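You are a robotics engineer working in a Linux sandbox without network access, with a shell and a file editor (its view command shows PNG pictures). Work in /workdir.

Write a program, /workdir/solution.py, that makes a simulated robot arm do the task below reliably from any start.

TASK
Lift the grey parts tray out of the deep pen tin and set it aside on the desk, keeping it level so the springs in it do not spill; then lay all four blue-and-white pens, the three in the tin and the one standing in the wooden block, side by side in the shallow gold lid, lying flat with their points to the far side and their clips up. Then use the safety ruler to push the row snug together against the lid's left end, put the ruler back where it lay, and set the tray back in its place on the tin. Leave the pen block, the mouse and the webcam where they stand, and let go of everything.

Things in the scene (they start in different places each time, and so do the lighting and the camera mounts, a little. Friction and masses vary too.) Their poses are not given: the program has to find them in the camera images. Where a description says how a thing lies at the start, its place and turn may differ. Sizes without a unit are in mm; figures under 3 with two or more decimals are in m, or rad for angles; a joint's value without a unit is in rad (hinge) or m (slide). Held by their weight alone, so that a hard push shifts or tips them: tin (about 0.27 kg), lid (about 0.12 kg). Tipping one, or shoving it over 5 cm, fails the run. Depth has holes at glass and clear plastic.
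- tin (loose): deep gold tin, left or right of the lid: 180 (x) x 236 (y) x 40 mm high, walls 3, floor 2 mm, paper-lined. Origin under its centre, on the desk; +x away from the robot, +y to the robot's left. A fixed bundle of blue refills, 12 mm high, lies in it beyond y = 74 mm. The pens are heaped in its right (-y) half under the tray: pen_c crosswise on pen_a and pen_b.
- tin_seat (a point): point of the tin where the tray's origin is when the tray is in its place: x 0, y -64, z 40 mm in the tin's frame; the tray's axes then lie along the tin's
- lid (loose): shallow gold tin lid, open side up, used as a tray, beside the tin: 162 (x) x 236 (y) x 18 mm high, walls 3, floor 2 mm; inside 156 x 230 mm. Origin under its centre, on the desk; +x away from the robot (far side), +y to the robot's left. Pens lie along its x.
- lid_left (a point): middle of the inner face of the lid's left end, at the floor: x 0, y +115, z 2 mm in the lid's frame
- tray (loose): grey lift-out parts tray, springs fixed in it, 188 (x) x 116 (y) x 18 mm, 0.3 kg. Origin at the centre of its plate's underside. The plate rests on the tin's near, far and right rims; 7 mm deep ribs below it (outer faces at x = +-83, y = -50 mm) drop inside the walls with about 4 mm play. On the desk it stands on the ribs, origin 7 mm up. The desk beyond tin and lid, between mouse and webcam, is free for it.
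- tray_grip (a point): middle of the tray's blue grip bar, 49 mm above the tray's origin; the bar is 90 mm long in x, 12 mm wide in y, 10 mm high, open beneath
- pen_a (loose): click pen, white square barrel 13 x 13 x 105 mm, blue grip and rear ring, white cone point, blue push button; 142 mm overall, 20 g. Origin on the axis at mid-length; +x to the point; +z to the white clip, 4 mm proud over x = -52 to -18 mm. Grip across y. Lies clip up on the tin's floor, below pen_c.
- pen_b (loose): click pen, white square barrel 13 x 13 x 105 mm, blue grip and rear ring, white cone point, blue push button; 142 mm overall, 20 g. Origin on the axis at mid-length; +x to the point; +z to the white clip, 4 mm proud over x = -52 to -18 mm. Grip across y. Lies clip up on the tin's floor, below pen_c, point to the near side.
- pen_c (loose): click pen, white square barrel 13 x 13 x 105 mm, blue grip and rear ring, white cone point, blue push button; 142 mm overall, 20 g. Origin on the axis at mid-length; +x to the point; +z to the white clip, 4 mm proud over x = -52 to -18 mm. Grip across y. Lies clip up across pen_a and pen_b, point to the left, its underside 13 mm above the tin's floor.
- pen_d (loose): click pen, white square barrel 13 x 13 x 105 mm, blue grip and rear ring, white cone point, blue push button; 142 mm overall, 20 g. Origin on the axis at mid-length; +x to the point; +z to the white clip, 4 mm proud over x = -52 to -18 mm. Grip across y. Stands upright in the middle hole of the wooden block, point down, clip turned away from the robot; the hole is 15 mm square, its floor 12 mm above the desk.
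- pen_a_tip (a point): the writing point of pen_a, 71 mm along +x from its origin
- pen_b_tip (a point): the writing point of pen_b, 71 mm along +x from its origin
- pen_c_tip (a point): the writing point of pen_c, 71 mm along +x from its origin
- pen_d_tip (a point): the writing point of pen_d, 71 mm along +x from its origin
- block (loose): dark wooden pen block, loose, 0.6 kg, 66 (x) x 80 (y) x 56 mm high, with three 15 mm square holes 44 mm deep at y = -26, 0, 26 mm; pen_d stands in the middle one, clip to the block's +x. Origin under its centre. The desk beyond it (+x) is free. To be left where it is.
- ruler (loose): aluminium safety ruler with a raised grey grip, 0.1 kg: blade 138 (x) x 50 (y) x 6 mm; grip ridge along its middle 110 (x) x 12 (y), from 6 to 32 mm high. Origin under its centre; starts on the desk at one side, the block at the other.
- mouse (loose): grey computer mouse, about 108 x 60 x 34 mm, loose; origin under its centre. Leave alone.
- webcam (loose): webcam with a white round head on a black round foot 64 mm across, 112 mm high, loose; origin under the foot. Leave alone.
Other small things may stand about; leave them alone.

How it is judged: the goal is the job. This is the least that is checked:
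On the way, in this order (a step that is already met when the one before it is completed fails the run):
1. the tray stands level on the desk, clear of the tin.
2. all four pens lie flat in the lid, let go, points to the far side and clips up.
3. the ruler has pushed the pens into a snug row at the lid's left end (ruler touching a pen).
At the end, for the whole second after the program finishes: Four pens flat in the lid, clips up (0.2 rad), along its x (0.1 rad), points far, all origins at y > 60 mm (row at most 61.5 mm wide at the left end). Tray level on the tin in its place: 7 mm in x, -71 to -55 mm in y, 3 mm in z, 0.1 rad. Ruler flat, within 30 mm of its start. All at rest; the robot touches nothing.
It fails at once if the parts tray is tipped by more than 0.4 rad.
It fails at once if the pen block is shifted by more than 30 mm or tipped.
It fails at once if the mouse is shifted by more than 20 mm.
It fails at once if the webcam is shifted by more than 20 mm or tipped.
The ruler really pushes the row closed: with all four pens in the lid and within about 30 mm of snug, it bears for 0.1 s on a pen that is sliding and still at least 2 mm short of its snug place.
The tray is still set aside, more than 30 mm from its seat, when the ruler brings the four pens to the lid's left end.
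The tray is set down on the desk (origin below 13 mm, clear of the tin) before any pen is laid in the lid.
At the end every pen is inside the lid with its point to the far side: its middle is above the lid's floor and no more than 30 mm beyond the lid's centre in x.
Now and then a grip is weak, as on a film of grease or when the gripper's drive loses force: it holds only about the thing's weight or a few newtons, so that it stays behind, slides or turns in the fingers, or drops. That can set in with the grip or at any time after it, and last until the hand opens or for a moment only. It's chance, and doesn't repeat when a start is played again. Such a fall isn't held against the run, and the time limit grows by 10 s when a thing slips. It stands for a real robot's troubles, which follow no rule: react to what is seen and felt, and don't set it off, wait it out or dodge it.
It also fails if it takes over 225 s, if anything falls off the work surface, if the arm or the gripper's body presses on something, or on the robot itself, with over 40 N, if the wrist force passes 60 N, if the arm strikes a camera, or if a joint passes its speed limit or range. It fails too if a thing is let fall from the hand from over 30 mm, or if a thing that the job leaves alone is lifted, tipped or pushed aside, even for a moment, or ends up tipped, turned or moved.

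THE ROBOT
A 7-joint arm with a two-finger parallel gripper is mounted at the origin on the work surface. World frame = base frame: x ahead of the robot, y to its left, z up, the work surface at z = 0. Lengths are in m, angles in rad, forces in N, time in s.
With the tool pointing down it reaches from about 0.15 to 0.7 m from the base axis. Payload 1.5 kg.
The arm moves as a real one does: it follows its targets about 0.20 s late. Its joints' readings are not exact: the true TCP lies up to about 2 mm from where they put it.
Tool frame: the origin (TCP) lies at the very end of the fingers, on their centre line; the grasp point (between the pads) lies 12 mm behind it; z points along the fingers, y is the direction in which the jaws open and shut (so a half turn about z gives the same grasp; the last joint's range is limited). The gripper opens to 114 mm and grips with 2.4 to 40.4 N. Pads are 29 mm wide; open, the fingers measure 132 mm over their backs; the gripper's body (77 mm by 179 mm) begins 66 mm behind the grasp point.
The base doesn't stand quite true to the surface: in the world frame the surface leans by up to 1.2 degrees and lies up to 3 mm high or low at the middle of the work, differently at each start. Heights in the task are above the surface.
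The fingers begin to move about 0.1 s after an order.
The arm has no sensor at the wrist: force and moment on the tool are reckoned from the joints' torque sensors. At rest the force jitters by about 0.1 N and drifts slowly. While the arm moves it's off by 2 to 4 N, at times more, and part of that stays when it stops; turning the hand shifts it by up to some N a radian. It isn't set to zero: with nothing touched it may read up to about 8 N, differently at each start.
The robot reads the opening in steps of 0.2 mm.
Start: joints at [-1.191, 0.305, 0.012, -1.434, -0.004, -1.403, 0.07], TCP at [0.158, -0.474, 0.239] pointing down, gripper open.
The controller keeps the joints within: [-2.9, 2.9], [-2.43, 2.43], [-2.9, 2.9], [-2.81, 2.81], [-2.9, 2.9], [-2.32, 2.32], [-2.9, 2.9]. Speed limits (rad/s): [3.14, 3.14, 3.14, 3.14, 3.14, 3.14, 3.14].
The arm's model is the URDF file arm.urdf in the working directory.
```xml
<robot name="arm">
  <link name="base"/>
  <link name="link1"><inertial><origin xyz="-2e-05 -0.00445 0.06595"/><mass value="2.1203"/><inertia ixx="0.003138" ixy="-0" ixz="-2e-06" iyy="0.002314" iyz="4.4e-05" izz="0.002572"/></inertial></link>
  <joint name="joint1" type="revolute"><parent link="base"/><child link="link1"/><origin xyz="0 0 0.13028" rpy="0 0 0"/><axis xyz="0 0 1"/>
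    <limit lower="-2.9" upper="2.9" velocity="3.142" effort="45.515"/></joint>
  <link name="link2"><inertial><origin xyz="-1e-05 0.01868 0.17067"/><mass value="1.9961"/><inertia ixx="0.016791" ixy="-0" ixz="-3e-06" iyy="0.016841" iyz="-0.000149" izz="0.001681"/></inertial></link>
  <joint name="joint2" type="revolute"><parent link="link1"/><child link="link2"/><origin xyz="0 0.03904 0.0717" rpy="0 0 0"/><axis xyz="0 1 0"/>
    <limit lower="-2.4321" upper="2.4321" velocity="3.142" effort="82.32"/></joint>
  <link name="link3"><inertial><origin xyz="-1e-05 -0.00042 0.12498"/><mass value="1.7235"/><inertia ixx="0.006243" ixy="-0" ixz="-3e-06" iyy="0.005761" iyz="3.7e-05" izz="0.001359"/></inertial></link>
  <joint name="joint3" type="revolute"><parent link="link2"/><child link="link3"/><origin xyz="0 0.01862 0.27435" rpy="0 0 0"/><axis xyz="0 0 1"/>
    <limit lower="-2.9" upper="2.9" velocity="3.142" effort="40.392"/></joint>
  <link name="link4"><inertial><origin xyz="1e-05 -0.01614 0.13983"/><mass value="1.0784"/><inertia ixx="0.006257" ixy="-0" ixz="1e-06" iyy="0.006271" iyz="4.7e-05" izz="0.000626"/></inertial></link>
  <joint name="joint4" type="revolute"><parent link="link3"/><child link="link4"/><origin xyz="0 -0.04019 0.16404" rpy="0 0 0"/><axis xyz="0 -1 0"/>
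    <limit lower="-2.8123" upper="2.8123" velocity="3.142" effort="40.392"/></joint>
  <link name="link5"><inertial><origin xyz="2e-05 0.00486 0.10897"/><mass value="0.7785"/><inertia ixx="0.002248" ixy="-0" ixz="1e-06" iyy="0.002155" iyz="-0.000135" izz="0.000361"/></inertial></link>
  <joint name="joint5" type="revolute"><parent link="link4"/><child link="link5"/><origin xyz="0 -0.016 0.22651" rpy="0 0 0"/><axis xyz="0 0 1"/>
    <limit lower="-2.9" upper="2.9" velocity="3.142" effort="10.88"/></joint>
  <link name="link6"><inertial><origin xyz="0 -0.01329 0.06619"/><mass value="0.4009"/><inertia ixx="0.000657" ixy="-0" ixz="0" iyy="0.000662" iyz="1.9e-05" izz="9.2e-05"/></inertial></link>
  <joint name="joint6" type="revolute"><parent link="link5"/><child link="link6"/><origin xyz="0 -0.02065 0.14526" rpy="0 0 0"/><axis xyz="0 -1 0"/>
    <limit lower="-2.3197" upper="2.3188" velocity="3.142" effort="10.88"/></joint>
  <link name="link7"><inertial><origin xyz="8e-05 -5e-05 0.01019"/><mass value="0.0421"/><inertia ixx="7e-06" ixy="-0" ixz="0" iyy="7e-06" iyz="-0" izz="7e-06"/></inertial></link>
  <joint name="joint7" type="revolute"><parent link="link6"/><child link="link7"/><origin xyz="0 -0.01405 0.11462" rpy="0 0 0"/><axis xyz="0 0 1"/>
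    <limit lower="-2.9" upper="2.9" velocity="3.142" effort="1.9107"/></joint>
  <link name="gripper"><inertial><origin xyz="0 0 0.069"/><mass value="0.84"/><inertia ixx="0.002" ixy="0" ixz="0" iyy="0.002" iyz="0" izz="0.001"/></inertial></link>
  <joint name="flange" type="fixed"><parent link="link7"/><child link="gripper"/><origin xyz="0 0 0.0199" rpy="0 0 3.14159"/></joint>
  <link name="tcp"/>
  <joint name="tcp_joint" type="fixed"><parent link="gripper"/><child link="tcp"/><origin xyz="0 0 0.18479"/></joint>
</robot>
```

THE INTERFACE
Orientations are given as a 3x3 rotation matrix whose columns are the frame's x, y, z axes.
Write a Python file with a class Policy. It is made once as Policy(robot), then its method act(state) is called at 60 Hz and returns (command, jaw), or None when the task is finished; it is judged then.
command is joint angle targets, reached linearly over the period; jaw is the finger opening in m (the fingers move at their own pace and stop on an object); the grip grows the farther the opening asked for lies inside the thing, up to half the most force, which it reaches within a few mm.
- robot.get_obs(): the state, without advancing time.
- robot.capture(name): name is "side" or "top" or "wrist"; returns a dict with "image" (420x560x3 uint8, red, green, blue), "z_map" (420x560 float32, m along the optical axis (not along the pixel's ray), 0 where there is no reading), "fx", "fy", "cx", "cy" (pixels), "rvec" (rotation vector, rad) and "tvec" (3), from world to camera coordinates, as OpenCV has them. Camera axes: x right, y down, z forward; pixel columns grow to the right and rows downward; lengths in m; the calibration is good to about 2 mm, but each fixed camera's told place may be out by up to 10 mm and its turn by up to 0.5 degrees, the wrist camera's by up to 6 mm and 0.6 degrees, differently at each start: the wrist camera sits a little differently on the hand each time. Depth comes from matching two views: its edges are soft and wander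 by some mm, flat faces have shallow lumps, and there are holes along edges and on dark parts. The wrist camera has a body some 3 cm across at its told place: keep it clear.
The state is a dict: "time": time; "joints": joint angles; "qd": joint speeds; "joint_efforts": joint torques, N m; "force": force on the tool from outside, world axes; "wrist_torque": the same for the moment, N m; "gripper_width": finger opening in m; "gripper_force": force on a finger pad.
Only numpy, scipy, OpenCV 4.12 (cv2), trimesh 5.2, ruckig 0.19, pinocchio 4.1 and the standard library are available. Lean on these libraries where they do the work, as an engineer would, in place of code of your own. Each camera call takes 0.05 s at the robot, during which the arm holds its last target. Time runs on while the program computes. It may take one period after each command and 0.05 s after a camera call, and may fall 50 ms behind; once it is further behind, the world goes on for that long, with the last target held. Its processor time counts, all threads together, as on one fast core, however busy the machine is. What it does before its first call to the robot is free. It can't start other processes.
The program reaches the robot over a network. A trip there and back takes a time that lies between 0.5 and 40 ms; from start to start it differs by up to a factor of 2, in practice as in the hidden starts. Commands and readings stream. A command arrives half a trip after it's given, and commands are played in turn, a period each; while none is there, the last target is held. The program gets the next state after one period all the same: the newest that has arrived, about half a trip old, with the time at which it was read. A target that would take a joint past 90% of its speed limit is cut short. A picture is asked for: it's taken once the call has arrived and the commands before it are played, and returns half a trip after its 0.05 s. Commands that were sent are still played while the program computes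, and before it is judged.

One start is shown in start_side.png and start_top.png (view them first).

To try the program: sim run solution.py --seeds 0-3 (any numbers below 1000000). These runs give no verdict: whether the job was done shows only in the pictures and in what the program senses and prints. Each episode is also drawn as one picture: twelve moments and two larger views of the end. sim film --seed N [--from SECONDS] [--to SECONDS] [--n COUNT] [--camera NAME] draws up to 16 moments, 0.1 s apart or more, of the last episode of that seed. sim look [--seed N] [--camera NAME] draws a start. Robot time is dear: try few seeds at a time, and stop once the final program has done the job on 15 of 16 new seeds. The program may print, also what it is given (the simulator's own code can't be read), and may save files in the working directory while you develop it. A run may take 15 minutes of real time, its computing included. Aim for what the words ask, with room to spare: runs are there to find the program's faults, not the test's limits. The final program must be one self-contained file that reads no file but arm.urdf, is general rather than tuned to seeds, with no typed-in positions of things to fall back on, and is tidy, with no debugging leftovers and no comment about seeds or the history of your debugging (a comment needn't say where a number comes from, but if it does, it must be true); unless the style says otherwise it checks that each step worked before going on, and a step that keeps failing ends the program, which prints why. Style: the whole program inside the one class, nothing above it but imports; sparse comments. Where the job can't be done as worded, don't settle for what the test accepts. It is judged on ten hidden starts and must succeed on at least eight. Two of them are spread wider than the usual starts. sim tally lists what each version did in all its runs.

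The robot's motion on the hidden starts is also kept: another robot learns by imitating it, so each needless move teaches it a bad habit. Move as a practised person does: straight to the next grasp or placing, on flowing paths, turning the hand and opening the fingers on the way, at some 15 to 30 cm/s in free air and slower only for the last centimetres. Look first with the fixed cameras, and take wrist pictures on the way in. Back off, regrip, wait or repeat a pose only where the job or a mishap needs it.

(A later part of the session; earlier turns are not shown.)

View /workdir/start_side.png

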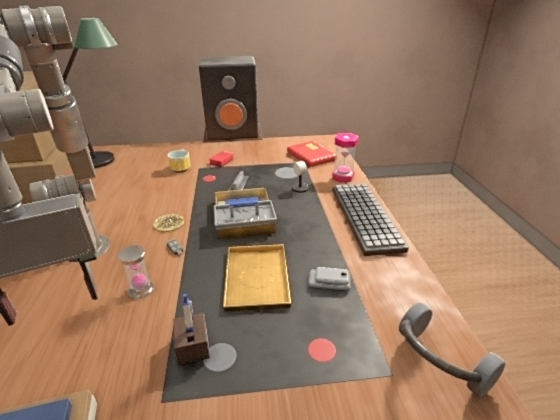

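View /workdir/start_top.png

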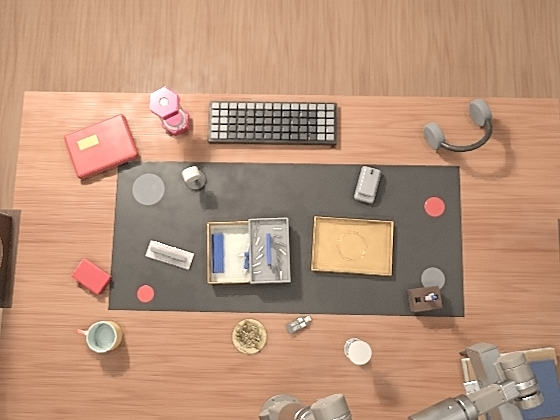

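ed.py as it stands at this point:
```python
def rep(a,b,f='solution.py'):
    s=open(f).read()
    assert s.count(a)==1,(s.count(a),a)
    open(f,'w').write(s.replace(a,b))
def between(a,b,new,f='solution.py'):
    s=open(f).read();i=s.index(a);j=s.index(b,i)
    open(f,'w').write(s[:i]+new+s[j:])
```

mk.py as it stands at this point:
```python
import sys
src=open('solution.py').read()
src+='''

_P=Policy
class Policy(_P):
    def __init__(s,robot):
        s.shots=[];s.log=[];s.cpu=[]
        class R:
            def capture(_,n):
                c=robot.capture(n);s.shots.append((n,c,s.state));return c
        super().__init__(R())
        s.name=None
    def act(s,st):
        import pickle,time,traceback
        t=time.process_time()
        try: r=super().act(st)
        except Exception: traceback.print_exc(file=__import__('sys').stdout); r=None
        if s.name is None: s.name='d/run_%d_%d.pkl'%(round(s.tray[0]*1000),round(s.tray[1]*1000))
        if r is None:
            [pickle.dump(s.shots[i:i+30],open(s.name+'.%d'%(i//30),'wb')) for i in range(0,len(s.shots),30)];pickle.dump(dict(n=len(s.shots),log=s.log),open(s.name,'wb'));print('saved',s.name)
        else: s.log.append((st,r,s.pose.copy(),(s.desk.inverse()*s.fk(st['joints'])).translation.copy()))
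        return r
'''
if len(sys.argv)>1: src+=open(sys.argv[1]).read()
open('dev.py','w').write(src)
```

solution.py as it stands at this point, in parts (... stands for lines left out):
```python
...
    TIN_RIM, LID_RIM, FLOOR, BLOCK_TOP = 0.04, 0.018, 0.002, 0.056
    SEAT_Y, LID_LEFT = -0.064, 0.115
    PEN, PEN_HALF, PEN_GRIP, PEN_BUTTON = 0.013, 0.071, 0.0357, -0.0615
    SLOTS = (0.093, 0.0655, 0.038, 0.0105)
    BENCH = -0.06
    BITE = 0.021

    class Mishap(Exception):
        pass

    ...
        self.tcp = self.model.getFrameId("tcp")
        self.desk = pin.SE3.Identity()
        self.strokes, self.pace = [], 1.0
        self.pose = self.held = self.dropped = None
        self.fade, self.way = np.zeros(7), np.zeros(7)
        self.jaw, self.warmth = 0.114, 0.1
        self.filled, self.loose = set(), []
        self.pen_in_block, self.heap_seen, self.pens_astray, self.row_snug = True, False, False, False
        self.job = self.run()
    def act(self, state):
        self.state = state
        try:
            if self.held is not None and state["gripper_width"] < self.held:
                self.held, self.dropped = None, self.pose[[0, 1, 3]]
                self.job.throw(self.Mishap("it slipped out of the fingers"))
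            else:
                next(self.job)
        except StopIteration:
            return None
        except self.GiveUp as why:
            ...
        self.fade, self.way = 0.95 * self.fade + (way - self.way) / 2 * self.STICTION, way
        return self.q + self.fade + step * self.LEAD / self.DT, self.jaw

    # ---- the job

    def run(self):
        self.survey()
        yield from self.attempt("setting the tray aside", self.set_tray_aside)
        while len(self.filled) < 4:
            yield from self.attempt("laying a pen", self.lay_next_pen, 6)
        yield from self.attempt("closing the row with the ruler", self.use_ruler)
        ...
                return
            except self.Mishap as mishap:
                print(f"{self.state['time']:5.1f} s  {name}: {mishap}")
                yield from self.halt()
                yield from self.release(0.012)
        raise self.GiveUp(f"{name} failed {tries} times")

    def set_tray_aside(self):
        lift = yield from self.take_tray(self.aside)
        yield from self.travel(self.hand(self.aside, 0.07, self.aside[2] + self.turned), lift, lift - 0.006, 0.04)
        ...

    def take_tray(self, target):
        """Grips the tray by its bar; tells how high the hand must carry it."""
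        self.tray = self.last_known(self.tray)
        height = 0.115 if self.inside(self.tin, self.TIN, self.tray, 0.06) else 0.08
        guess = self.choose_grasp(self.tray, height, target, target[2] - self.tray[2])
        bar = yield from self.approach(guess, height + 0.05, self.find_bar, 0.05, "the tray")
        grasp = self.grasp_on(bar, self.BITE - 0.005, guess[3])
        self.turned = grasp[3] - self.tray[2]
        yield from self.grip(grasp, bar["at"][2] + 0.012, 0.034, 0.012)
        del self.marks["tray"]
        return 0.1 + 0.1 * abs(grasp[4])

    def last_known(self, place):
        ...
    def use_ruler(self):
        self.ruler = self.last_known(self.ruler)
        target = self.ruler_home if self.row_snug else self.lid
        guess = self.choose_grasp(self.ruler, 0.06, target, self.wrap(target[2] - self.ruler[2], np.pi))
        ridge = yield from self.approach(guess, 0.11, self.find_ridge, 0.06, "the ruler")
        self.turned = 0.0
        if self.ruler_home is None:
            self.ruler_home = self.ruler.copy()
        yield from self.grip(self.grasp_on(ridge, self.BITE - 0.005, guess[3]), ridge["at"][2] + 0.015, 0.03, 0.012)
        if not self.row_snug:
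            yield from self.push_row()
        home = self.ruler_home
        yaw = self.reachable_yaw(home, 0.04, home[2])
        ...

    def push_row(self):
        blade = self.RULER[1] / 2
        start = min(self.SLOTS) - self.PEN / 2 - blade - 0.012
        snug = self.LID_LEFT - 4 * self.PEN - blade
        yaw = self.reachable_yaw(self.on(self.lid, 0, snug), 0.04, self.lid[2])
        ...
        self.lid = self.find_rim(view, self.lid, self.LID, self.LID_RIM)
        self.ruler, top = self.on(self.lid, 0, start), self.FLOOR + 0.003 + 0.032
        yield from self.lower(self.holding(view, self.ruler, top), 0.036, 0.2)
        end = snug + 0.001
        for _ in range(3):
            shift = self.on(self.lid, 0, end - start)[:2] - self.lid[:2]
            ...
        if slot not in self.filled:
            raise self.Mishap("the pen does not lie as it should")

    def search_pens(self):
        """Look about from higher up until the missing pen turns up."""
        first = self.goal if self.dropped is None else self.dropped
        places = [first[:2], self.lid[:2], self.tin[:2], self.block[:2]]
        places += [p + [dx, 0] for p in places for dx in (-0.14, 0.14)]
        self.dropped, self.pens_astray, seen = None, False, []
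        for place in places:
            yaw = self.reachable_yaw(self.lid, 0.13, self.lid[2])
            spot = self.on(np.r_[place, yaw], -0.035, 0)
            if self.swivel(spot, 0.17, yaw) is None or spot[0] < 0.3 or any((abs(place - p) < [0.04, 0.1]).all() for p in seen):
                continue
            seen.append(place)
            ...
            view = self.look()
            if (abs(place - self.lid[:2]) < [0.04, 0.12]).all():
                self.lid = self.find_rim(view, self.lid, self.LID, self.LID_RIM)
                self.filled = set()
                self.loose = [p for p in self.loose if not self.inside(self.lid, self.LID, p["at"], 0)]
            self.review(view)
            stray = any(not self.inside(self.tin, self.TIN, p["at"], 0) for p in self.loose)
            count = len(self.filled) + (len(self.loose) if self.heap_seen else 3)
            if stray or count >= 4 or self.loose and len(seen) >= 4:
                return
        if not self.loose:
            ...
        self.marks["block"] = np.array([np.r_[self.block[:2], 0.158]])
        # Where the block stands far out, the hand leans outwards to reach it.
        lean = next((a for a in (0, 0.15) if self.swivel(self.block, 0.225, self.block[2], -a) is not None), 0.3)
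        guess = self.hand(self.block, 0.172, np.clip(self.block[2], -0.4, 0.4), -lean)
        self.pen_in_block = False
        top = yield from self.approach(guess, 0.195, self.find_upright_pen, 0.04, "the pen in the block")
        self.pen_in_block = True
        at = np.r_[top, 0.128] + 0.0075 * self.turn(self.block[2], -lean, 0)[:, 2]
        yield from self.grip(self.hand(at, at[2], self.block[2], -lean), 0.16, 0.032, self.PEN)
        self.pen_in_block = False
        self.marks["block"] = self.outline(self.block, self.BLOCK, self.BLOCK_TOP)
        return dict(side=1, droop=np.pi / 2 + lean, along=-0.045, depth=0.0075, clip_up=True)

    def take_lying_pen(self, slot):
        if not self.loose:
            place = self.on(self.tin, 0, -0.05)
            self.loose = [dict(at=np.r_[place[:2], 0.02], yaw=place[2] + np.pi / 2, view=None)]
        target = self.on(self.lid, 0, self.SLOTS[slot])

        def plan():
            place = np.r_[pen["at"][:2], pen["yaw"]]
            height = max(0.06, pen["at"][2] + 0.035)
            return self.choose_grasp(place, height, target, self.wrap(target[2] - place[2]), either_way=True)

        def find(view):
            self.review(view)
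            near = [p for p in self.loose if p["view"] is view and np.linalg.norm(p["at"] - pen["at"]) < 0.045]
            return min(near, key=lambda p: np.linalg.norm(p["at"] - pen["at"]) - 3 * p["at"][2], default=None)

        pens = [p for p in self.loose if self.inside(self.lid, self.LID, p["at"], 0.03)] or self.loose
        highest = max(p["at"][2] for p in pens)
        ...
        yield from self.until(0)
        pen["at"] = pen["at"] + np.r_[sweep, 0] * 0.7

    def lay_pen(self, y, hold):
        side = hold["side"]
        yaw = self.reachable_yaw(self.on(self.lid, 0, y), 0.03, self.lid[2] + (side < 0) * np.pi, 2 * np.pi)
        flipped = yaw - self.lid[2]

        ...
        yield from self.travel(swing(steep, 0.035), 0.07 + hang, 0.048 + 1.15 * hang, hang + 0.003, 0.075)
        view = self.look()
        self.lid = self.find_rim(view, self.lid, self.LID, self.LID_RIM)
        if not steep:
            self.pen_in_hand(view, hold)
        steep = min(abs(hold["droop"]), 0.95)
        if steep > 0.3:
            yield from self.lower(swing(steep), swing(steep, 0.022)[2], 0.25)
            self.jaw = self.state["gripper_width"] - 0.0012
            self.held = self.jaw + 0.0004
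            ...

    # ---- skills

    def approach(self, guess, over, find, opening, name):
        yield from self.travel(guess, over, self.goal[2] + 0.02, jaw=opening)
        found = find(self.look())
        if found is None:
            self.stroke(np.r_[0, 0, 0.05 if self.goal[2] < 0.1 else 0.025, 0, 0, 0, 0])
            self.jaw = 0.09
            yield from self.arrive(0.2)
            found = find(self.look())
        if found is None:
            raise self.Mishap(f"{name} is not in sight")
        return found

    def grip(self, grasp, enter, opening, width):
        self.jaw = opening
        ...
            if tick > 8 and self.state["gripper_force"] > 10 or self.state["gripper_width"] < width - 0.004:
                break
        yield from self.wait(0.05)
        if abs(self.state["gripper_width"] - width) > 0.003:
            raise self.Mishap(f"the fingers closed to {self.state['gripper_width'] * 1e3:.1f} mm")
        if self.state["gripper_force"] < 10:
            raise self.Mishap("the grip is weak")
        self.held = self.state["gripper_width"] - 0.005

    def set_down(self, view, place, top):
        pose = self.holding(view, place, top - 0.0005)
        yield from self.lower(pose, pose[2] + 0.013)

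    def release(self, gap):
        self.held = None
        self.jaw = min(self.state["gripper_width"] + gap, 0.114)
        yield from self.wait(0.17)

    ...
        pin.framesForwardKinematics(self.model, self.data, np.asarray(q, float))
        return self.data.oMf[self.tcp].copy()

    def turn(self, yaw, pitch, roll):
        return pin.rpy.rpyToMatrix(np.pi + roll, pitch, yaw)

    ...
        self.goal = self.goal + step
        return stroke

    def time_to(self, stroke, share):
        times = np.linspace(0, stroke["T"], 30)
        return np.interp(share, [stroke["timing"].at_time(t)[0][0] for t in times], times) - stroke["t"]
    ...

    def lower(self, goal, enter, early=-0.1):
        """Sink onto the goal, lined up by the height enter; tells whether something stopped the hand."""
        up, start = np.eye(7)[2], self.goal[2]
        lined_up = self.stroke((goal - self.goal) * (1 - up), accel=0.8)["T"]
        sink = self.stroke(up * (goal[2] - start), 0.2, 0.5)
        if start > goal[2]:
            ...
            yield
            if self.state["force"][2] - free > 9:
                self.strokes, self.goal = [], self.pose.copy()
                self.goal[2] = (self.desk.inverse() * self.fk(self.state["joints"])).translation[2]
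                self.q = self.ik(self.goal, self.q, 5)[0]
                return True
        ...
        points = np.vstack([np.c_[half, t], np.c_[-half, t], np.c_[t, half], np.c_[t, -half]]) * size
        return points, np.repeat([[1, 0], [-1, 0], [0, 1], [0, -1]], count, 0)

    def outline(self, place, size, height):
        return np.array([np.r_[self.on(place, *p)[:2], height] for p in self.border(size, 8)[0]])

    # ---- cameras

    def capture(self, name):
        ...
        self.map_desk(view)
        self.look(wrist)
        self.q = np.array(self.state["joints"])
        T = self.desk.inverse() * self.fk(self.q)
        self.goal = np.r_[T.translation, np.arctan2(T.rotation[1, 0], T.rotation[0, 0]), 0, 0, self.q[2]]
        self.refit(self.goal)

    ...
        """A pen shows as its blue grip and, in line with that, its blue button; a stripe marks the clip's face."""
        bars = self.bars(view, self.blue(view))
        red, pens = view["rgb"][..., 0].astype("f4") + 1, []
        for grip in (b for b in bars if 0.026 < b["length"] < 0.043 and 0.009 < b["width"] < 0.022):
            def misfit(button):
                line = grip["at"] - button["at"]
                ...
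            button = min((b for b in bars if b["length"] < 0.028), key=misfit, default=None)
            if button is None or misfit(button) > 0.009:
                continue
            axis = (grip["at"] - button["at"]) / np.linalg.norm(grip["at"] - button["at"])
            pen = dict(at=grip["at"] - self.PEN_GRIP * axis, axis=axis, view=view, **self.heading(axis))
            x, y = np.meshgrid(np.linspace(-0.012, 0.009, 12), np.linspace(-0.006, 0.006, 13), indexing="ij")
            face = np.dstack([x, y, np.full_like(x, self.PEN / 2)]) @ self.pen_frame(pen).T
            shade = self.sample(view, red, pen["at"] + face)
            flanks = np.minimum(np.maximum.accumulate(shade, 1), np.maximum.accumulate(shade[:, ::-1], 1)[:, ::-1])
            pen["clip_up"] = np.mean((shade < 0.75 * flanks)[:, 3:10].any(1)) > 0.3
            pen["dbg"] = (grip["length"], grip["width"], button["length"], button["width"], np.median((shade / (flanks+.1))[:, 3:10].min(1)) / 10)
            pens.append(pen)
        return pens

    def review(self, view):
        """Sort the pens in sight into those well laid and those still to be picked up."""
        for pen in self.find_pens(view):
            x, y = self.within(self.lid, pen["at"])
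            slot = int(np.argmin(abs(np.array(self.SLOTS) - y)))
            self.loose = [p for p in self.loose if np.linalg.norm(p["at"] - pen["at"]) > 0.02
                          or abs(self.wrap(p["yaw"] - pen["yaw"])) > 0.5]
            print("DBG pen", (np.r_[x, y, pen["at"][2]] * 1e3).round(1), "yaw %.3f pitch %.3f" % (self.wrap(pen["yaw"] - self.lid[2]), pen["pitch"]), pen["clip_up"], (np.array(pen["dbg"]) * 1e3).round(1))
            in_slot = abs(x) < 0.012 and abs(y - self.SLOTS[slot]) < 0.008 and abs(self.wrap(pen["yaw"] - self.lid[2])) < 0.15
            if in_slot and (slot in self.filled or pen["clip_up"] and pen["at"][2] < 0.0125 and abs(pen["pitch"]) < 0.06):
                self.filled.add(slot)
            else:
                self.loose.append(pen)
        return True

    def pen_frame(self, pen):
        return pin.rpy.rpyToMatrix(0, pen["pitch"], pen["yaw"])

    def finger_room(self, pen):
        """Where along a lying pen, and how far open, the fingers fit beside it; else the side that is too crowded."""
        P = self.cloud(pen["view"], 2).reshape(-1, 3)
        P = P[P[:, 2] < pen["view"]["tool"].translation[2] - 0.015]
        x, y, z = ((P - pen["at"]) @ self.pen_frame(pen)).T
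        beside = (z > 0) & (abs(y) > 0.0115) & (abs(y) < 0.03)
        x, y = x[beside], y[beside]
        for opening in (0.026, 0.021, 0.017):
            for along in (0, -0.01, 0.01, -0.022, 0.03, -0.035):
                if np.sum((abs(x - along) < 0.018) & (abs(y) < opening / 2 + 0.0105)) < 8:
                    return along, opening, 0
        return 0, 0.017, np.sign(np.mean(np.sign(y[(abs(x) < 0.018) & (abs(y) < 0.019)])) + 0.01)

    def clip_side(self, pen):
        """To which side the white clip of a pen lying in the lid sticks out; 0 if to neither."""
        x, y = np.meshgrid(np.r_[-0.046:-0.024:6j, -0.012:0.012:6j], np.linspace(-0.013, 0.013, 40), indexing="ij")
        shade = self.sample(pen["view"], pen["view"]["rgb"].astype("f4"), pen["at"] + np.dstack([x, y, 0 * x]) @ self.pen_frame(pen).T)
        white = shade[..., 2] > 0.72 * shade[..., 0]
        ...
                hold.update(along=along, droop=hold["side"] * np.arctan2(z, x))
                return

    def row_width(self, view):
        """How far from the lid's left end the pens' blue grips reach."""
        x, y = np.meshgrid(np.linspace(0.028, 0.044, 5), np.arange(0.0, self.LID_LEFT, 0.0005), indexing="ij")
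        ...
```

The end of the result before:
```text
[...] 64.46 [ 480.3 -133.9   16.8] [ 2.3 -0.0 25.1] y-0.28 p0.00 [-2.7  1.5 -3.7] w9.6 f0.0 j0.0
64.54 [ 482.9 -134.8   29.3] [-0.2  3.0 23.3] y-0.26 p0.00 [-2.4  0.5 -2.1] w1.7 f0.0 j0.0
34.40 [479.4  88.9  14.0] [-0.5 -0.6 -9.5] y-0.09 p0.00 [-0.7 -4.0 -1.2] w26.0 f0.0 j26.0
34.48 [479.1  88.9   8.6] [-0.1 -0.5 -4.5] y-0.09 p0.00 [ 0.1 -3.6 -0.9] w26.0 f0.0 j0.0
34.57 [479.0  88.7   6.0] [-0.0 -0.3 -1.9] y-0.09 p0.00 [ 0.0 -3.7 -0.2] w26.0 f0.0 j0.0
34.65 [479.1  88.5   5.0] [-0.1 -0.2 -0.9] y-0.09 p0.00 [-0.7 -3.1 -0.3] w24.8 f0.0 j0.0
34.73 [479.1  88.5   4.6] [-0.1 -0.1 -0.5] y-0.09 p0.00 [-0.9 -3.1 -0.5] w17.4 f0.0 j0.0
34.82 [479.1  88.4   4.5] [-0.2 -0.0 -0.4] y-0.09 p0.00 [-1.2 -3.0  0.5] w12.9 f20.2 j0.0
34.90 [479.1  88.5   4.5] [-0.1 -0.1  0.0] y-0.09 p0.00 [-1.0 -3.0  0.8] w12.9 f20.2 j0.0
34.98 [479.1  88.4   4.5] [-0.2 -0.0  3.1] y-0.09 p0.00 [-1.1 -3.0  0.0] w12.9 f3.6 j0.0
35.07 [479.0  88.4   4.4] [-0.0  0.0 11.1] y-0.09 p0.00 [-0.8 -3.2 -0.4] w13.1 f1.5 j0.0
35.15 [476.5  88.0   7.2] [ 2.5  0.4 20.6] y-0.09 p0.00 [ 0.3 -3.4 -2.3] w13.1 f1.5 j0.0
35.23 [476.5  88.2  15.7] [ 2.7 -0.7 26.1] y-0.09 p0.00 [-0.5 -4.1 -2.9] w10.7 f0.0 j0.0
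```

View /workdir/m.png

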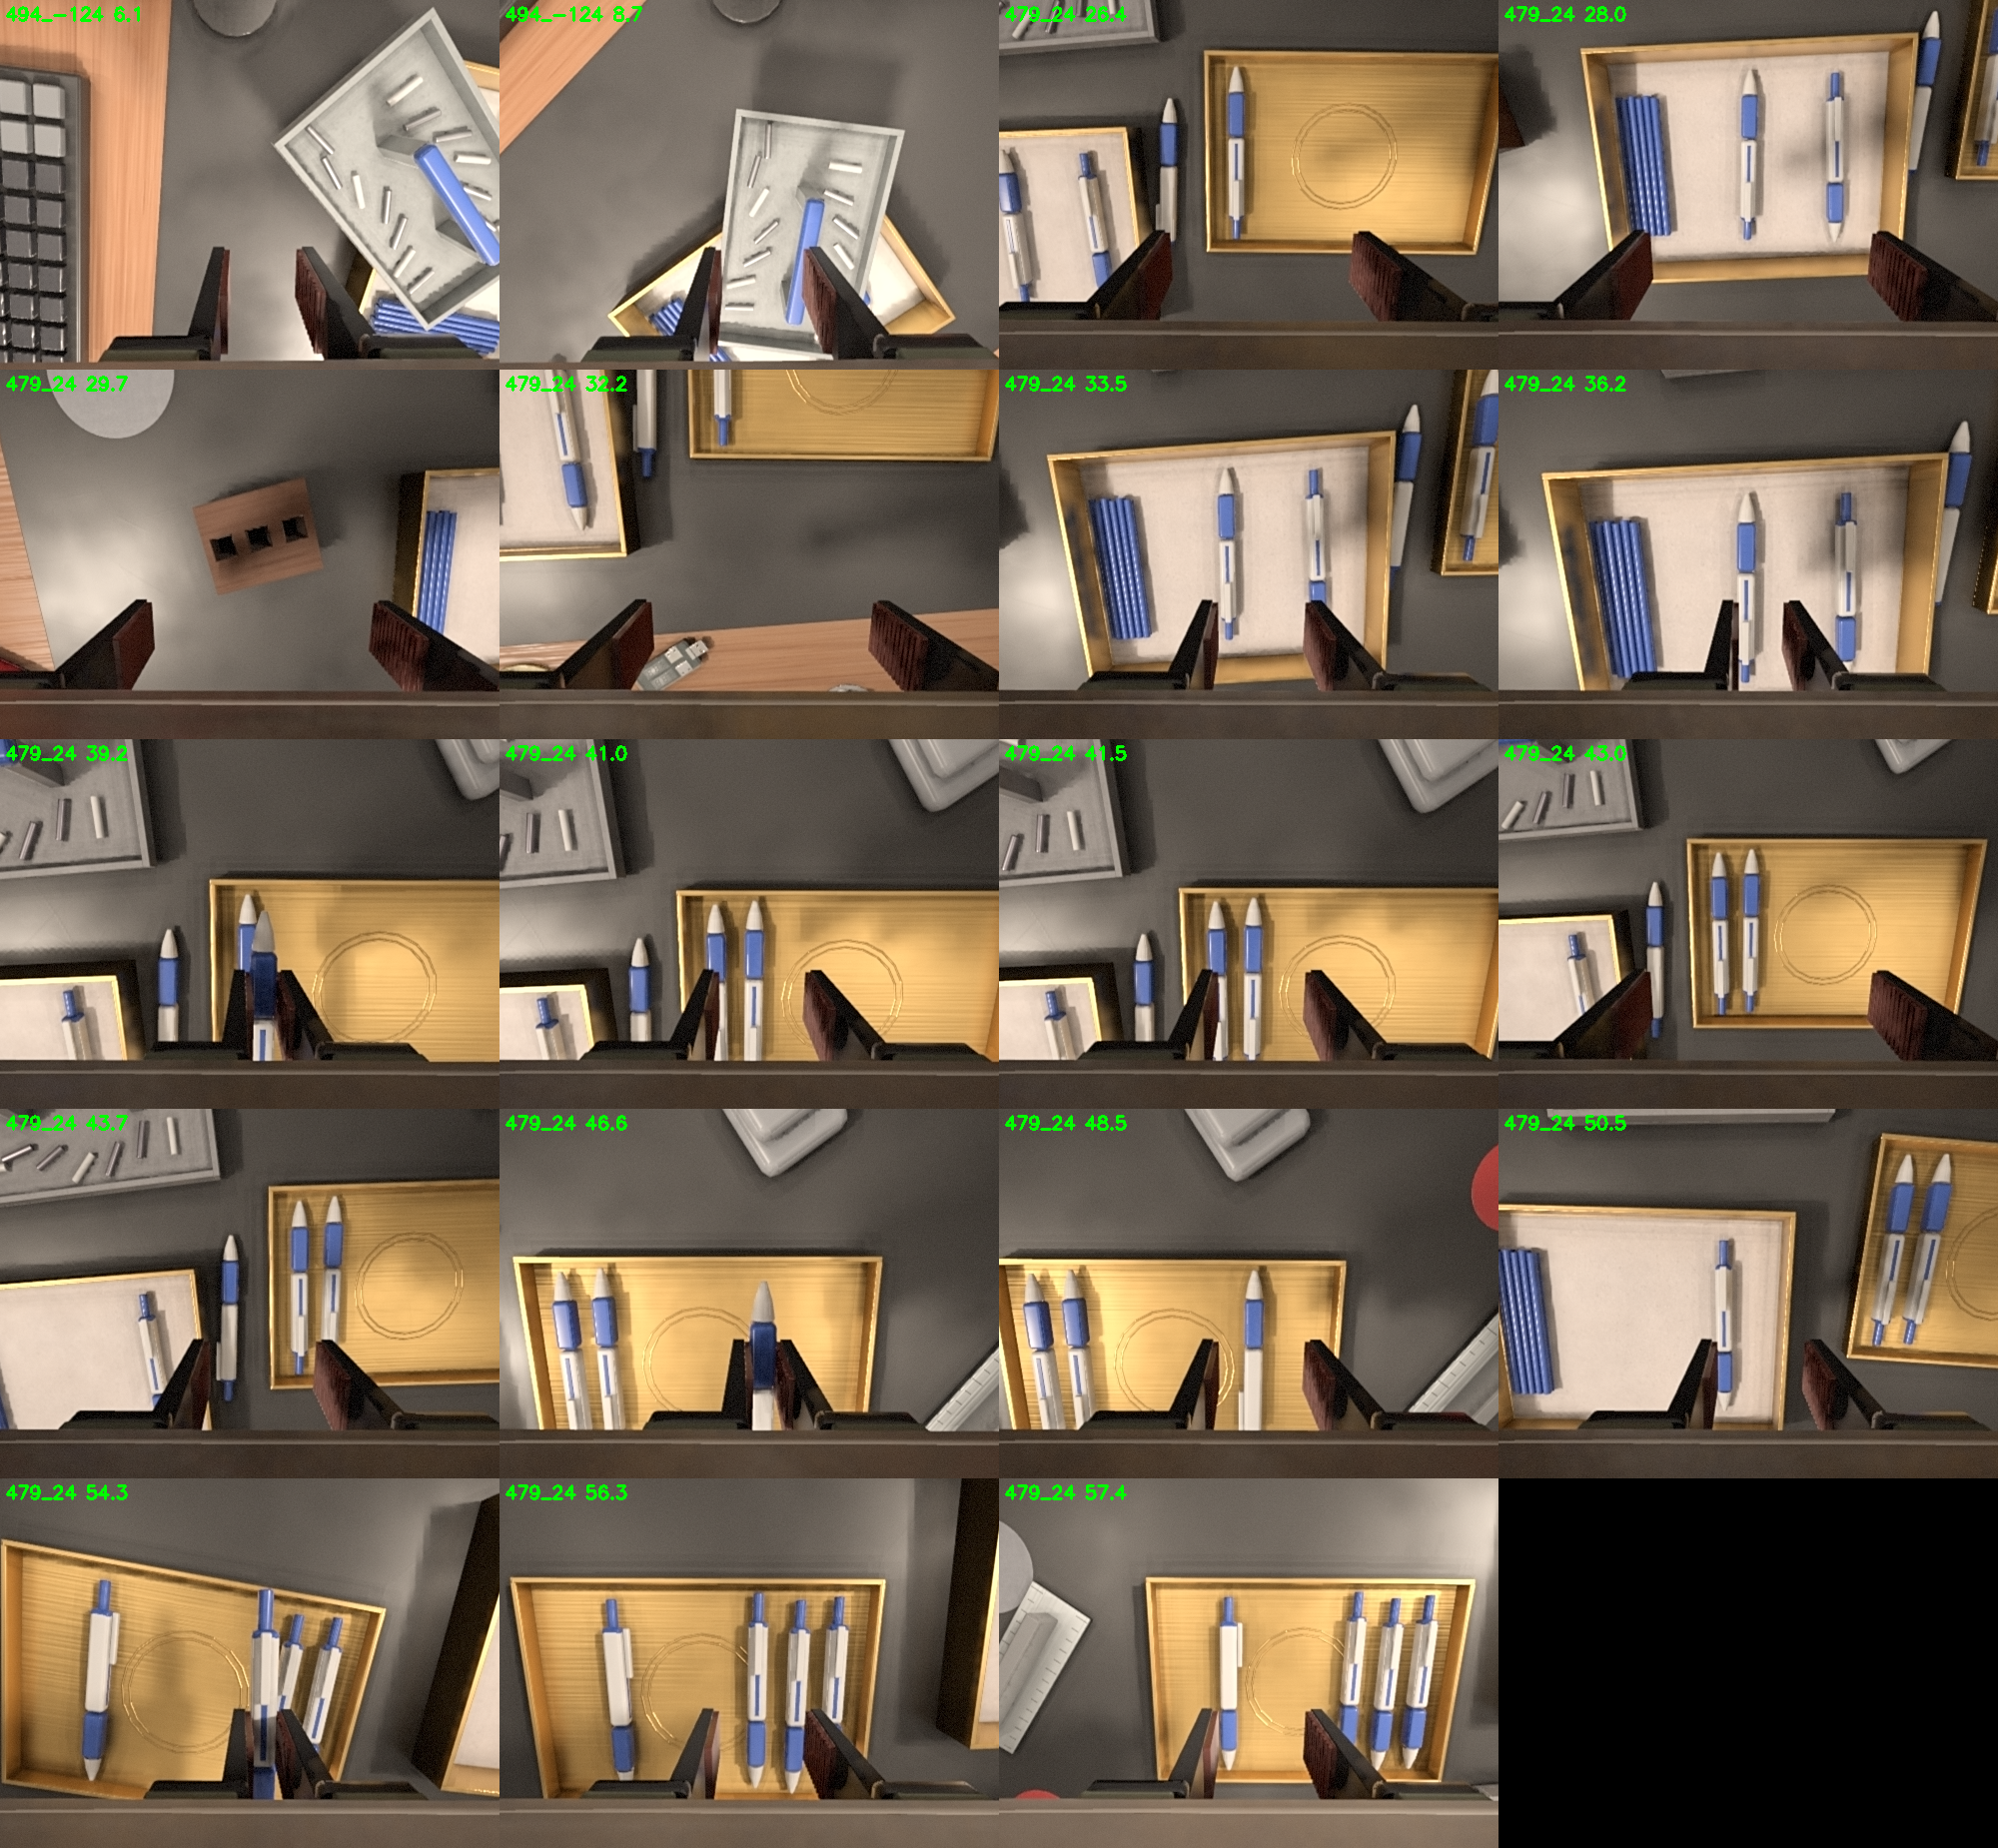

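```bash
cd /workdir; python3 - <<'E'
from ed import *
rep('''    SLOTS = (0.093, 0.0655, 0.038, 0.0105)
    BENCH = -0.06
''','''    FIRST_SLOT, SLOT_PITCH, BENCH = 0.093, 0.0275, -0.065
''')
rep('self.filled, self.loose = set(), []','self.laid, self.loose = [], []')
rep('self.pose = self.held = self.dropped = None','self.pose = self.held = self.grasp = self.dropped = None')
between('            if self.held is not None and state','        except StopIteration','''            trouble = self.grip_trouble()
            self.job.throw(self.Mishap(trouble)) if trouble else next(self.job)
''')
rep('''    # ---- the job
''','''    def grip_trouble(self):
        if self.held is None:
            return None
        if self.state["gripper_width"] < self.held:
            self.held, self.dropped = None, np.r_[self.felt_pose().translation[:2], self.pose[3]]
            return "it slipped out of the fingers"
        just_lifting = self.grasp is not None and np.linalg.norm((self.pose - self.grasp)[:3]) < 0.02
        if not just_lifting:
            self.grasp = None
        elif self.state["gripper_force"] < 5:
            self.held = None
            return "the grip went weak"
        return None

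    # ---- the job
''')
rep('while len(self.filled) < 4:','while len(self.laid) < 4:')
rep('''                yield from self.halt()
                yield from self.release(0.012)
''','''                yield from self.halt()
                if self.grasp is not None and self.dropped is None:
                    yield from self.lower(self.grasp, self.grasp[2])
                yield from self.release(0.006 if self.dropped is None else 0.018)
''')
rep('''        self.held = None
        self.jaw = min(''','''        self.held = self.grasp = None
        self.jaw = min(''')
rep('''        self.goal[2] = (self.desk.inverse() * self.fk(self.state["joints"])).translation[2]''','''        self.goal[2] = self.felt_pose().translation[2]''')
rep('''        T = self.desk.inverse() * self.fk(self.q)
''','''        T = self.felt_pose()
''')
rep('''    def turn(self, yaw''','''    def felt_pose(self):
        return self.desk.inverse() * self.fk(self.state["joints"])

    def turn(self, yaw''')
rep('''        self.tray = self.last_known(self.tray)
        height = 0.115 if self.inside(self.tin, self.TIN, self.tray, 0.06) else 0.08
        guess = self.choose_grasp(self.tray, height, target, target[2] - self.tray[2])
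        bar = yield from self.approach(guess, height + 0.05, self.find_bar, 0.05, "the tray")
        grasp = self.grasp_on(bar, self.BITE - 0.005, guess[3])
''','''        height = 0.115 if self.dropped is not None or self.inside(self.tin, self.TIN, self.tray, 0.03) else 0.08
        self.tray = self.last_known(self.tray)
        bar = yield from self.approach(lambda: self.choose_grasp(self.tray, height, target, target[2] - self.tray[2]),
                                       height + 0.05, self.find_bar, 0.05, "the tray")
        grasp = self.grasp_on(bar, self.BITE - 0.005, self.goal[3])
''')
rep('''        del self.marks["tray"]
''','''        self.marks.pop("tray")
''')
between('        guess = self.choose_grasp(self.ruler','        if not self.row_snug:\n            yield','''
        def plan():
            return self.choose_grasp(self.ruler, 0.06, target, self.wrap(target[2] - self.ruler[2], np.pi))

        ridge = yield from self.approach(plan, 0.11, self.find_ridge, 0.06, "the ruler")
        if self.ruler_home is None:
            self.ruler_home = self.ruler.copy()
        self.turned = 0.0
        yield from self.grip(self.grasp_on(ridge, self.BITE - 0.005, self.goal[3]), ridge["at"][2] + 0.02, 0.026, 0.012)
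''')
rep('start = min(self.SLOTS) - self.PEN / 2 - blade - 0.012','start = self.row_edge() - self.PEN / 2 - blade - 0.012')
between('        end = snug + 0.001','    def search_pens','''        short = snug - start
        for _ in range(3):
            self.slide(self.lid, 0, short + 0.001, 0.08, 0.3)
            yield from self.arrive(0.2)
            view = self.look()
            self.lid = self.find_rim(view, self.lid, self.LID, self.LID_RIM)
            short = snug - self.within(self.lid, view["tool"].translation)[1]
            if short < 0.002:
                break
        print(f"row of pens: {(4 * self.PEN + short) * 1e3:.1f} mm from the lid's end to the ruler")
        if short >= 0.002 or not self.row_is_level(view):
            raise self.GiveUp("the pens do not close into a row")
        self.row_snug = True
        self.slide(self.lid, 0, -0.005)
        yield from self.until(0.15)

    def row_edge(self):
        return min((y - max(0.06 * abs(yaw) - 0.003, 0) for y, yaw in self.laid), default=np.inf)

    def next_slot(self):
        return min(self.FIRST_SLOT, self.row_edge() - self.SLOT_PITCH)

    def lay_next_pen(self):
        if not self.pen_in_block and (self.pens_astray or self.heap_seen and not self.loose):
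            yield from self.search_pens()
        if len(self.laid) == 4:
            return
        self.pens_astray, self.dropped = True, None
        hold = yield from (self.take_upright_pen() if self.pen_in_block else self.take_lying_pen())
        picked = self.goal[:2].copy()
        try:
            yield from self.lay_pen(hold)
        except self.Mishap:
            if np.linalg.norm(self.felt_pose().translation[:2] - picked) < 0.01:
                self.pens_astray, self.pen_in_block = False, "pen" not in hold
                self.loose += [hold["pen"]] if "pen" in hold else []
            raise

        def tally():
            return len(self.laid if hold["clip_up"] else self.loose)

        def settled(view):
            self.review(view)
            return tally() > before or None

        before = tally()
        if not (yield from self.leave(settled, 0.085, 0.045)):
            raise self.Mishap("the pen does not lie as it should")
        self.pens_astray = False
        if not hold["clip_up"]:
            raise self.Mishap("the pen has yet to be turned clip up")

''')
rep('''        places = [first[:2], self.lid[:2], self.tin[:2], self.block[:2]]
        places += [p + [dx, 0] for p in places for dx in (-0.14, 0.14)]
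''','''        places = [first[:2], self.lid[:2], self.tin[:2]]
        places += [p + [dx, 0] for p in places + [self.block[:2]] for dx in (0, 0.13, -0.13)]
''')
rep('-0.035, 0)\n            if self.swivel','-0.055, 0)\n            if self.swivel')
rep('''                self.filled = set()
''','''                self.laid = []
''')
rep('count = len(self.filled) +','count = len(self.laid) +')
rep('or self.loose and len(seen) >= 4','or self.loose and len(seen) >= 5')
rep('''        guess = self.hand(self.block, 0.172, np.clip(self.block[2], -0.4, 0.4), -lean)
        self.pen_in_block = False
        top = yield from self.approach(guess, 0.195, self.find_upright_pen, 0.04, "the pen in the block")
''','''        self.pen_in_block = False
        top = yield from self.approach(lambda: self.hand(self.block, 0.172, self.block[2], -lean), 0.195,
                                       self.find_upright_pen, 0.04, "the pen in the block")
''')
between('    def take_lying_pen(','    def lay_pen(','''    def take_lying_pen(self):
        if not self.loose:
            place = self.on(self.tin, 0, -0.05)
            self.loose = [dict(at=np.r_[place[:2], 0.02], yaw=place[2] + np.pi / 2, view=None)]
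        pens = [p for p in self.loose if self.inside(self.lid, self.LID, p["at"], 0.06)] or self.loose
        highest = max(p["at"][2] for p in pens)
        pen = min((p for p in pens if p["at"][2] > highest - 0.005), key=lambda p: abs(self.wrap(p["yaw"] - self.lid[2])))
        self.heap_seen |= bool(self.inside(self.tin, self.TIN, pen["at"], 0))

        def plan():
            place, target = np.r_[pen["at"][:2], pen["yaw"]], self.on(self.lid, 0, self.next_slot())
            height = max(0.06, pen["at"][2] + 0.035)
            return self.choose_grasp(place, height, target, self.wrap(target[2] - place[2]), either_way=True)

        def find(view):
            nonlocal pen
            self.loose = [p for p in self.loose if p is not pen]
            if self.inside(self.lid, self.LID, pen["at"], 0):
                self.lid = self.find_rim(view, self.lid, self.LID, self.LID_RIM)
            elif self.inside(self.tin, self.TIN, pen["at"], 0):
                self.tin = self.find_rim(view, self.tin, self.TIN, self.TIN_RIM)
            self.review(view)
            near = [p for p in self.loose if p["view"] is view and np.linalg.norm(p["at"] - pen["at"]) < 0.045]
            pen = min(near, key=lambda p: np.linalg.norm(p["at"] - pen["at"]) - 3 * p["at"][2], default=pen)
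            return pen if near else None

        for rolls in range(6):
            yield from self.approach(plan, 0.11, find, 0.045, "the pen")
            along, opening, crowded = self.finger_room(pen)
            x, y = self.within(self.lid, pen["at"])
            if crowded:
                yield from self.roll_pen(pen, -crowded, rolls)
            elif not pen["clip_up"] and abs(x) < 0.012 and abs(y - self.BENCH) < 0.022:
                yield from self.roll_pen(pen, -self.clip_side(pen) or np.sign(self.BENCH - y), rolls)
            else:
                break
        else:
            raise self.Mishap("the pen will not roll over")
        self.loose = [p for p in self.loose if p is not pen]
        grasp = self.grasp_on(dict(pen, at=pen["at"] + along * pen["axis"]), 0.0042, plan()[3])
        yield from self.grip(grasp, max(0.047, pen["at"][2] + 0.02), opening, self.PEN)
        side = np.sign(np.cos(grasp[3] - pen["yaw"]))
        return dict(side=side, droop=0.0, along=along, depth=0.004, clip_up=pen["clip_up"], pen=pen)

    def roll_pen(self, pen, way, tried):
        """Roll a pen a quarter turn to its left (+1) or right (-1) with the shut fingertips on its leading edge."""
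        print(f"{self.state['time']:5.1f} s  rolling a pen over")
        place = np.r_[pen["at"][:2], pen["yaw"]]
        yaw, top = self.reachable_yaw(place, 0.03, pen["yaw"]), pen["at"][2] + self.PEN / 2
        self.jaw = 0.0
        yield from self.lower(self.hand(self.on(place, 0, way * self.OFFS[tried % 3]), top - self.PRESS, yaw), 0.047)
        self.slide(place, 0, way * 0.016, 0.03)
        self.stroke(np.r_[0, 0, -self.PRESS2, 0, 0, 0, 0], 0.004)
        yield from self.until(0)
        pen["at"] = np.r_[self.on(place, 0, way * 0.009)[:2], pen["at"][2]]

''')
rep('    BITE = 0.021\n','    BITE = 0.021\n    OFFS, PRESS, PRESS2 = (0.0108, 0.0095, 0.012), 0.002, 0.002\n')
rep('''    def lay_pen(self, y, hold):
        side = hold["side"]
''','''    def lay_pen(self, hold):
        side, y = hold["side"], self.next_slot() if hold["clip_up"] else self.BENCH
''')
rep('''        if not steep:
            self.pen_in_hand(view, hold)
''','''        if not steep:
            self.pen_in_hand(view, hold)
            self.review(view)
            y = self.next_slot() if hold["clip_up"] else self.BENCH
''')
between('    def approach(','    def grip(','''    def approach(self, plan, over, find, opening, name):
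        """Head for where a thing is thought to be and look at it on the way in."""
        for _ in range(2):
            guess = plan()
            yield from self.travel(guess, over, self.goal[2] + 0.025, jaw=opening)
            found = find(self.look())
            if found is None:
                self.jaw = 0.09
                found = yield from self.look_again(find)
            if found is None:
                raise self.Mishap(f"{name} is not in sight")
            if np.linalg.norm((plan() - guess)[:2]) < 0.045:
                break
        return found

    def look_again(self, find):
        self.stroke(np.r_[0, 0, 0.06 if self.goal[2] < 0.1 else 0.025, 0, 0, 0, 0])
        yield from self.arrive(0.2)
        return find(self.look())

''')
rep('''        found = find(self.look())
        if found is None:
            yield from self.arrive(0.25)
            found = find(self.look())
        return found
''','''        return find(self.look()) or (yield from self.look_again(find))
''')
rep('''        if abs(self.state["gripper_width"] - width) > 0.003:''','''        if abs(self.state["gripper_width"] - width) > (0.0015 if width == self.PEN else 0.004):''')
rep('''        self.held = self.state["gripper_width"] - 0.005
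''','''        self.held, self.grasp = min(self.state["gripper_width"], width) - 0.004, grasp
''')
rep('''        up, start = np.eye(7)[2], self.goal[2]
''','''        up = np.eye(7)[2]
        if self.goal[2] < enter - 0.005 and np.linalg.norm((goal - self.goal)[:2]) > 0.008:
            self.stroke(up * (enter - self.goal[2]))
            yield from self.until(0.15)
        start = self.goal[2]
''')
rep('''    def time_to(''','''    def slide(self, place, x, y, *limits):
        self.stroke(np.r_[(self.on(place, x, y) - place)[:2], np.zeros(5)], *limits)

    def time_to(''')
between('        for grip in (b for b in bars if 0.026','            axis = (grip["at"] - button','''
        def misfit(pair):
            line = pair[0]["at"] - pair[1]["at"]
            return np.hypot(np.linalg.norm(line) - (self.PEN_GRIP - self.PEN_BUTTON),
                            0.4 * np.linalg.norm(np.cross(line, pair[0]["axis"])))

        grips = [b for b in bars if 0.026 < b["length"] < 0.043 and 0.009 < b["width"] < 0.022]
        pairs = sorted(((grip, b) for grip in grips for b in bars if b["length"] < 0.028), key=misfit)
        while pairs and misfit(pairs[0]) < 0.009:
            grip, button = pairs[0]
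            pairs = [pair for pair in pairs if pair[0] is not grip and pair[1] is not button]
''')
rep('(shade < 0.75 * flanks)','(shade < 0.86 * flanks)')
between('    def review(','    def pen_frame','''    def review(self, view):
        """Sort the pens in sight into those well laid and those still to be picked up."""
        for pen in sorted(self.find_pens(view), key=lambda p: -self.within(self.lid, p["at"])[1]):
            if pen["at"][2] > view["tool"].translation[2] - 0.015:
                continue
            (x, y), yaw = self.within(self.lid, pen["at"]), self.wrap(pen["yaw"] - self.lid[2])
            self.loose = [p for p in self.loose if p["view"] is view or np.linalg.norm(p["at"] - pen["at"]) > 0.02
                          or abs(self.wrap(p["yaw"] - pen["yaw"])) > 0.5]
            print("DBG pen", (np.r_[x, y, pen["at"][2]] * 1e3).round(1), "yaw %.3f pitch %.3f" % (yaw, pen["pitch"]), pen["clip_up"], (np.array(pen["dbg"]) * 1e3).round(1))
            lengthwise = abs(x) < 0.012 and abs(yaw) < 0.2 and y < self.LID_LEFT
            if lengthwise and any(abs(y - known) < 0.008 for known, _ in self.laid):
                continue
            leaves_room = y > self.FIRST_SLOT - (len(self.laid) + 1.3) * self.SLOT_PITCH
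            if lengthwise and leaves_room and pen["clip_up"] and pen["at"][2] < 0.0115 and abs(pen["pitch"]) < 0.06:
                self.laid.append((y, yaw))
            else:
                self.loose.append(pen)

''')
between('        x, y, z = ((P - pen["at"]) @ self.pen_frame(pen)).T\n        beside','    def clip_side','''        x, y, z = ((P - pen["at"]) @ self.pen_frame(pen)).T
        beside = np.c_[x, y][(z > 0) & (abs(y) > 0.0125) & (abs(y) < 0.03)]
        walls = np.vstack([self.outline(self.tin, self.TIN, self.TIN_RIM, 120), self.outline(self.lid, self.LID, self.LID_RIM, 120)])
        walls = (walls - pen["at"]) @ self.pen_frame(pen)
        x, y = np.vstack([beside, np.repeat(walls[walls[:, 2] > -0.003, :2], 5, 0)]).T
        for opening in (0.026, 0.021, 0.017):
            for along in (0, -0.01, 0.01, -0.02, 0.02, -0.032):
                if np.sum((abs(x - along) < 0.018) & (abs(y) < opening / 2 + 0.0105)) < 12:
                    return along, opening, 0
        return 0, 0.017, np.sign(np.mean(np.sign(y[(abs(x) < 0.018) & (abs(y) < 0.019)])) + 0.01)

''')
between('    def outline(','    # ---- cameras','''    def outline(self, place, size, height, count=8):
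        x, y = self.border(size, count)[0].T
        c, s = np.cos(place[2]), np.sin(place[2])
        return np.c_[place[0] + c * x - s * y, place[1] + s * x + c * y, np.full_like(x, height)]

''')
s=open('solution.py').read();s=s[:s.index('    def row_width')]+'''    def row_is_level(self, view):
        """Whether pens, none riding on another, fill the strip between the lid's left end and the ruler."""
        P = self.cloud(view, 2).reshape(-1, 3)
        x, y = self.within(self.lid, P).T
        ahead = x * np.cos(self.goal[3] - self.lid[2])
        heights = P[(abs(ahead - 0.03) < 0.012) & (abs(y - 0.087) < 0.021), 2]
        print("DBG row", np.percentile(heights, [2, 10, 50, 90, 98]).round(4))
        return len(heights) > 50 and np.mean(abs(heights - 0.016) < 0.006) > 0.85
'''
open('solution.py','w').write(s)
E
cat > rolltest.py <<'E'

_Q=Policy
class Policy(_Q):
    def run(s):
        s.survey()
        s.find_bar  # registration needs the tray
        yield from s.approach(lambda: s.hand(s.tray,.17,0),.2,s.find_bar,.05,'t')
        h=yield from s.take_upright_pen();h['clip_up']=False
        yield from s.lay_pen(h)
        yield from s.leave(lambda v:True,.085,.045)
        def see():
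            p=s.find_pens(s.look())[0];return p,s.within(s.lid,p['at'])[1],('up' if p['clip_up'] else s.clip_side(p))
        p,y,c=see()
        for off,a,b in ((.0108,.002,.002),(.0095,.002,.002),(.012,.002,.002),(.0108,.0012,.004)):
            for k in range(2):
                s.OFFS=(off,);s.PRESS=a;s.PRESS2=b;way=np.sign(-.05-y)
                yield from s.roll_pen(p,way,0)
                yield from s.travel(s.hand(p['at'],.08,s.goal[3]),.08,.05,jaw=.045);yield from s.arrive(.2)
                s.lid=s.find_rim(s.look(),s.lid,s.LID,.018)
                p,y2,c2=see();print('ROLL',off,a,b,way,c,'->',c2,'moved %.1f'%((y2-y)*way*1e3),'h %.1f'%(p['at'][2]*1e3),s.lid.round(4));y,c=y2,c2
E
python3 mk.py rolltest.py; sim run dev.py --seeds 0,7 | grep -v -E "DBG|rolling"
```

```text
seed 0: ran (38.56 s, 0.23 s of it while the program computed)
  peaks (forces smoothed over 0.04 s; joint_speed as a share of its limit): {'wrist_N': 13.94, 'joint_speed': 0.46}
  printed:
    ROLL 0.0108 0.002 0.002 1.0 up -> up moved 12.8 h 8.6 [0.5008 0.2628 0.0458]
    ROLL 0.0108 0.002 0.002 1.0 up -> 1.0 moved 8.2 h 8.6 [0.5008 0.2628 0.0466]
    ROLL 0.0095 0.002 0.002 -1.0 1.0 -> up moved 5.8 h 8.6 [0.5008 0.2628 0.0466]
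    ROLL 0.0095 0.002 0.002 1.0 up -> up moved 14.5 h 8.6 [0.5008 0.2628 0.0475]
    ROLL 0.012 0.002 0.002 -1.0 up -> -1.0 moved 8.9 h 8.4 [0.5008 0.2628 0.0483]
    ROLL 0.012 0.002 0.002 -1.0 -1.0 -> -1.0 moved -9.9 h 8.4 [0.5008 0.2628 0.0458]
    ROLL 0.0108 0.0012 0.004 -1.0 -1.0 -> -0.0 moved 5.3 h 11.3 [0.5008 0.2628 0.0466]
    ROLL 0.0108 0.0012 0.004 -1.0 -0.0 -> 1.0 moved 1.9 h 8.3 [0.5008 0.2628 0.0475]
    saved d/run_494_-124.pkl
seed 7: ran (39.1 s, 0.29 s of it while the program computed)
  peaks (forces smoothed over 0.04 s; joint_speed as a share of its limit): {'wrist_N': 18.95, 'joint_speed': 0.44}
  printed:
    ROLL 0.0108 0.002 0.002 1.0 up -> 1.0 moved 9.2 h 8.9 [ 0.6103 -0.122   0.0724]
    ROLL 0.0108 0.002 0.002 1.0 1.0 -> 0.0 moved 8.8 h 11.7 [ 0.6103 -0.122   0.0724]
    ROLL 0.0095 0.002 0.002 -1.0 0.0 -> 1.0 moved 3.2 h 8.7 [ 0.6103 -0.122   0.0724]
    ROLL 0.0095 0.002 0.002 1.0 1.0 -> 1.0 moved 13.6 h 8.7 [ 0.6103 -0.122   0.0724]
    ROLL 0.012 0.002 0.002 -1.0 1.0 -> up moved 8.0 h 8.7 [ 0.6103 -0.122   0.0758]
    ROLL 0.012 0.002 0.002 -1.0 up -> -1.0 moved 9.9 h 8.7 [ 0.6099 -0.122   0.0724]
    ROLL 0.0108 0.0012 0.004 1.0 -1.0 -> -1.0 moved -1.3 h 8.7 [ 0.6099 -0.122   0.0698]
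    ROLL 0.0108 0.0012 0.004 1.0 -1.0 -> up moved 8.3 h 8.7 [ 0.6099 -0.122   0.0741]
    saved d/run_598_123.pkl
seed 0 drawn, picture: /workdir/pics/film_23_0.png
seed 7 drawn, picture: /workdir/pics/film_23_7.png
2 run
```

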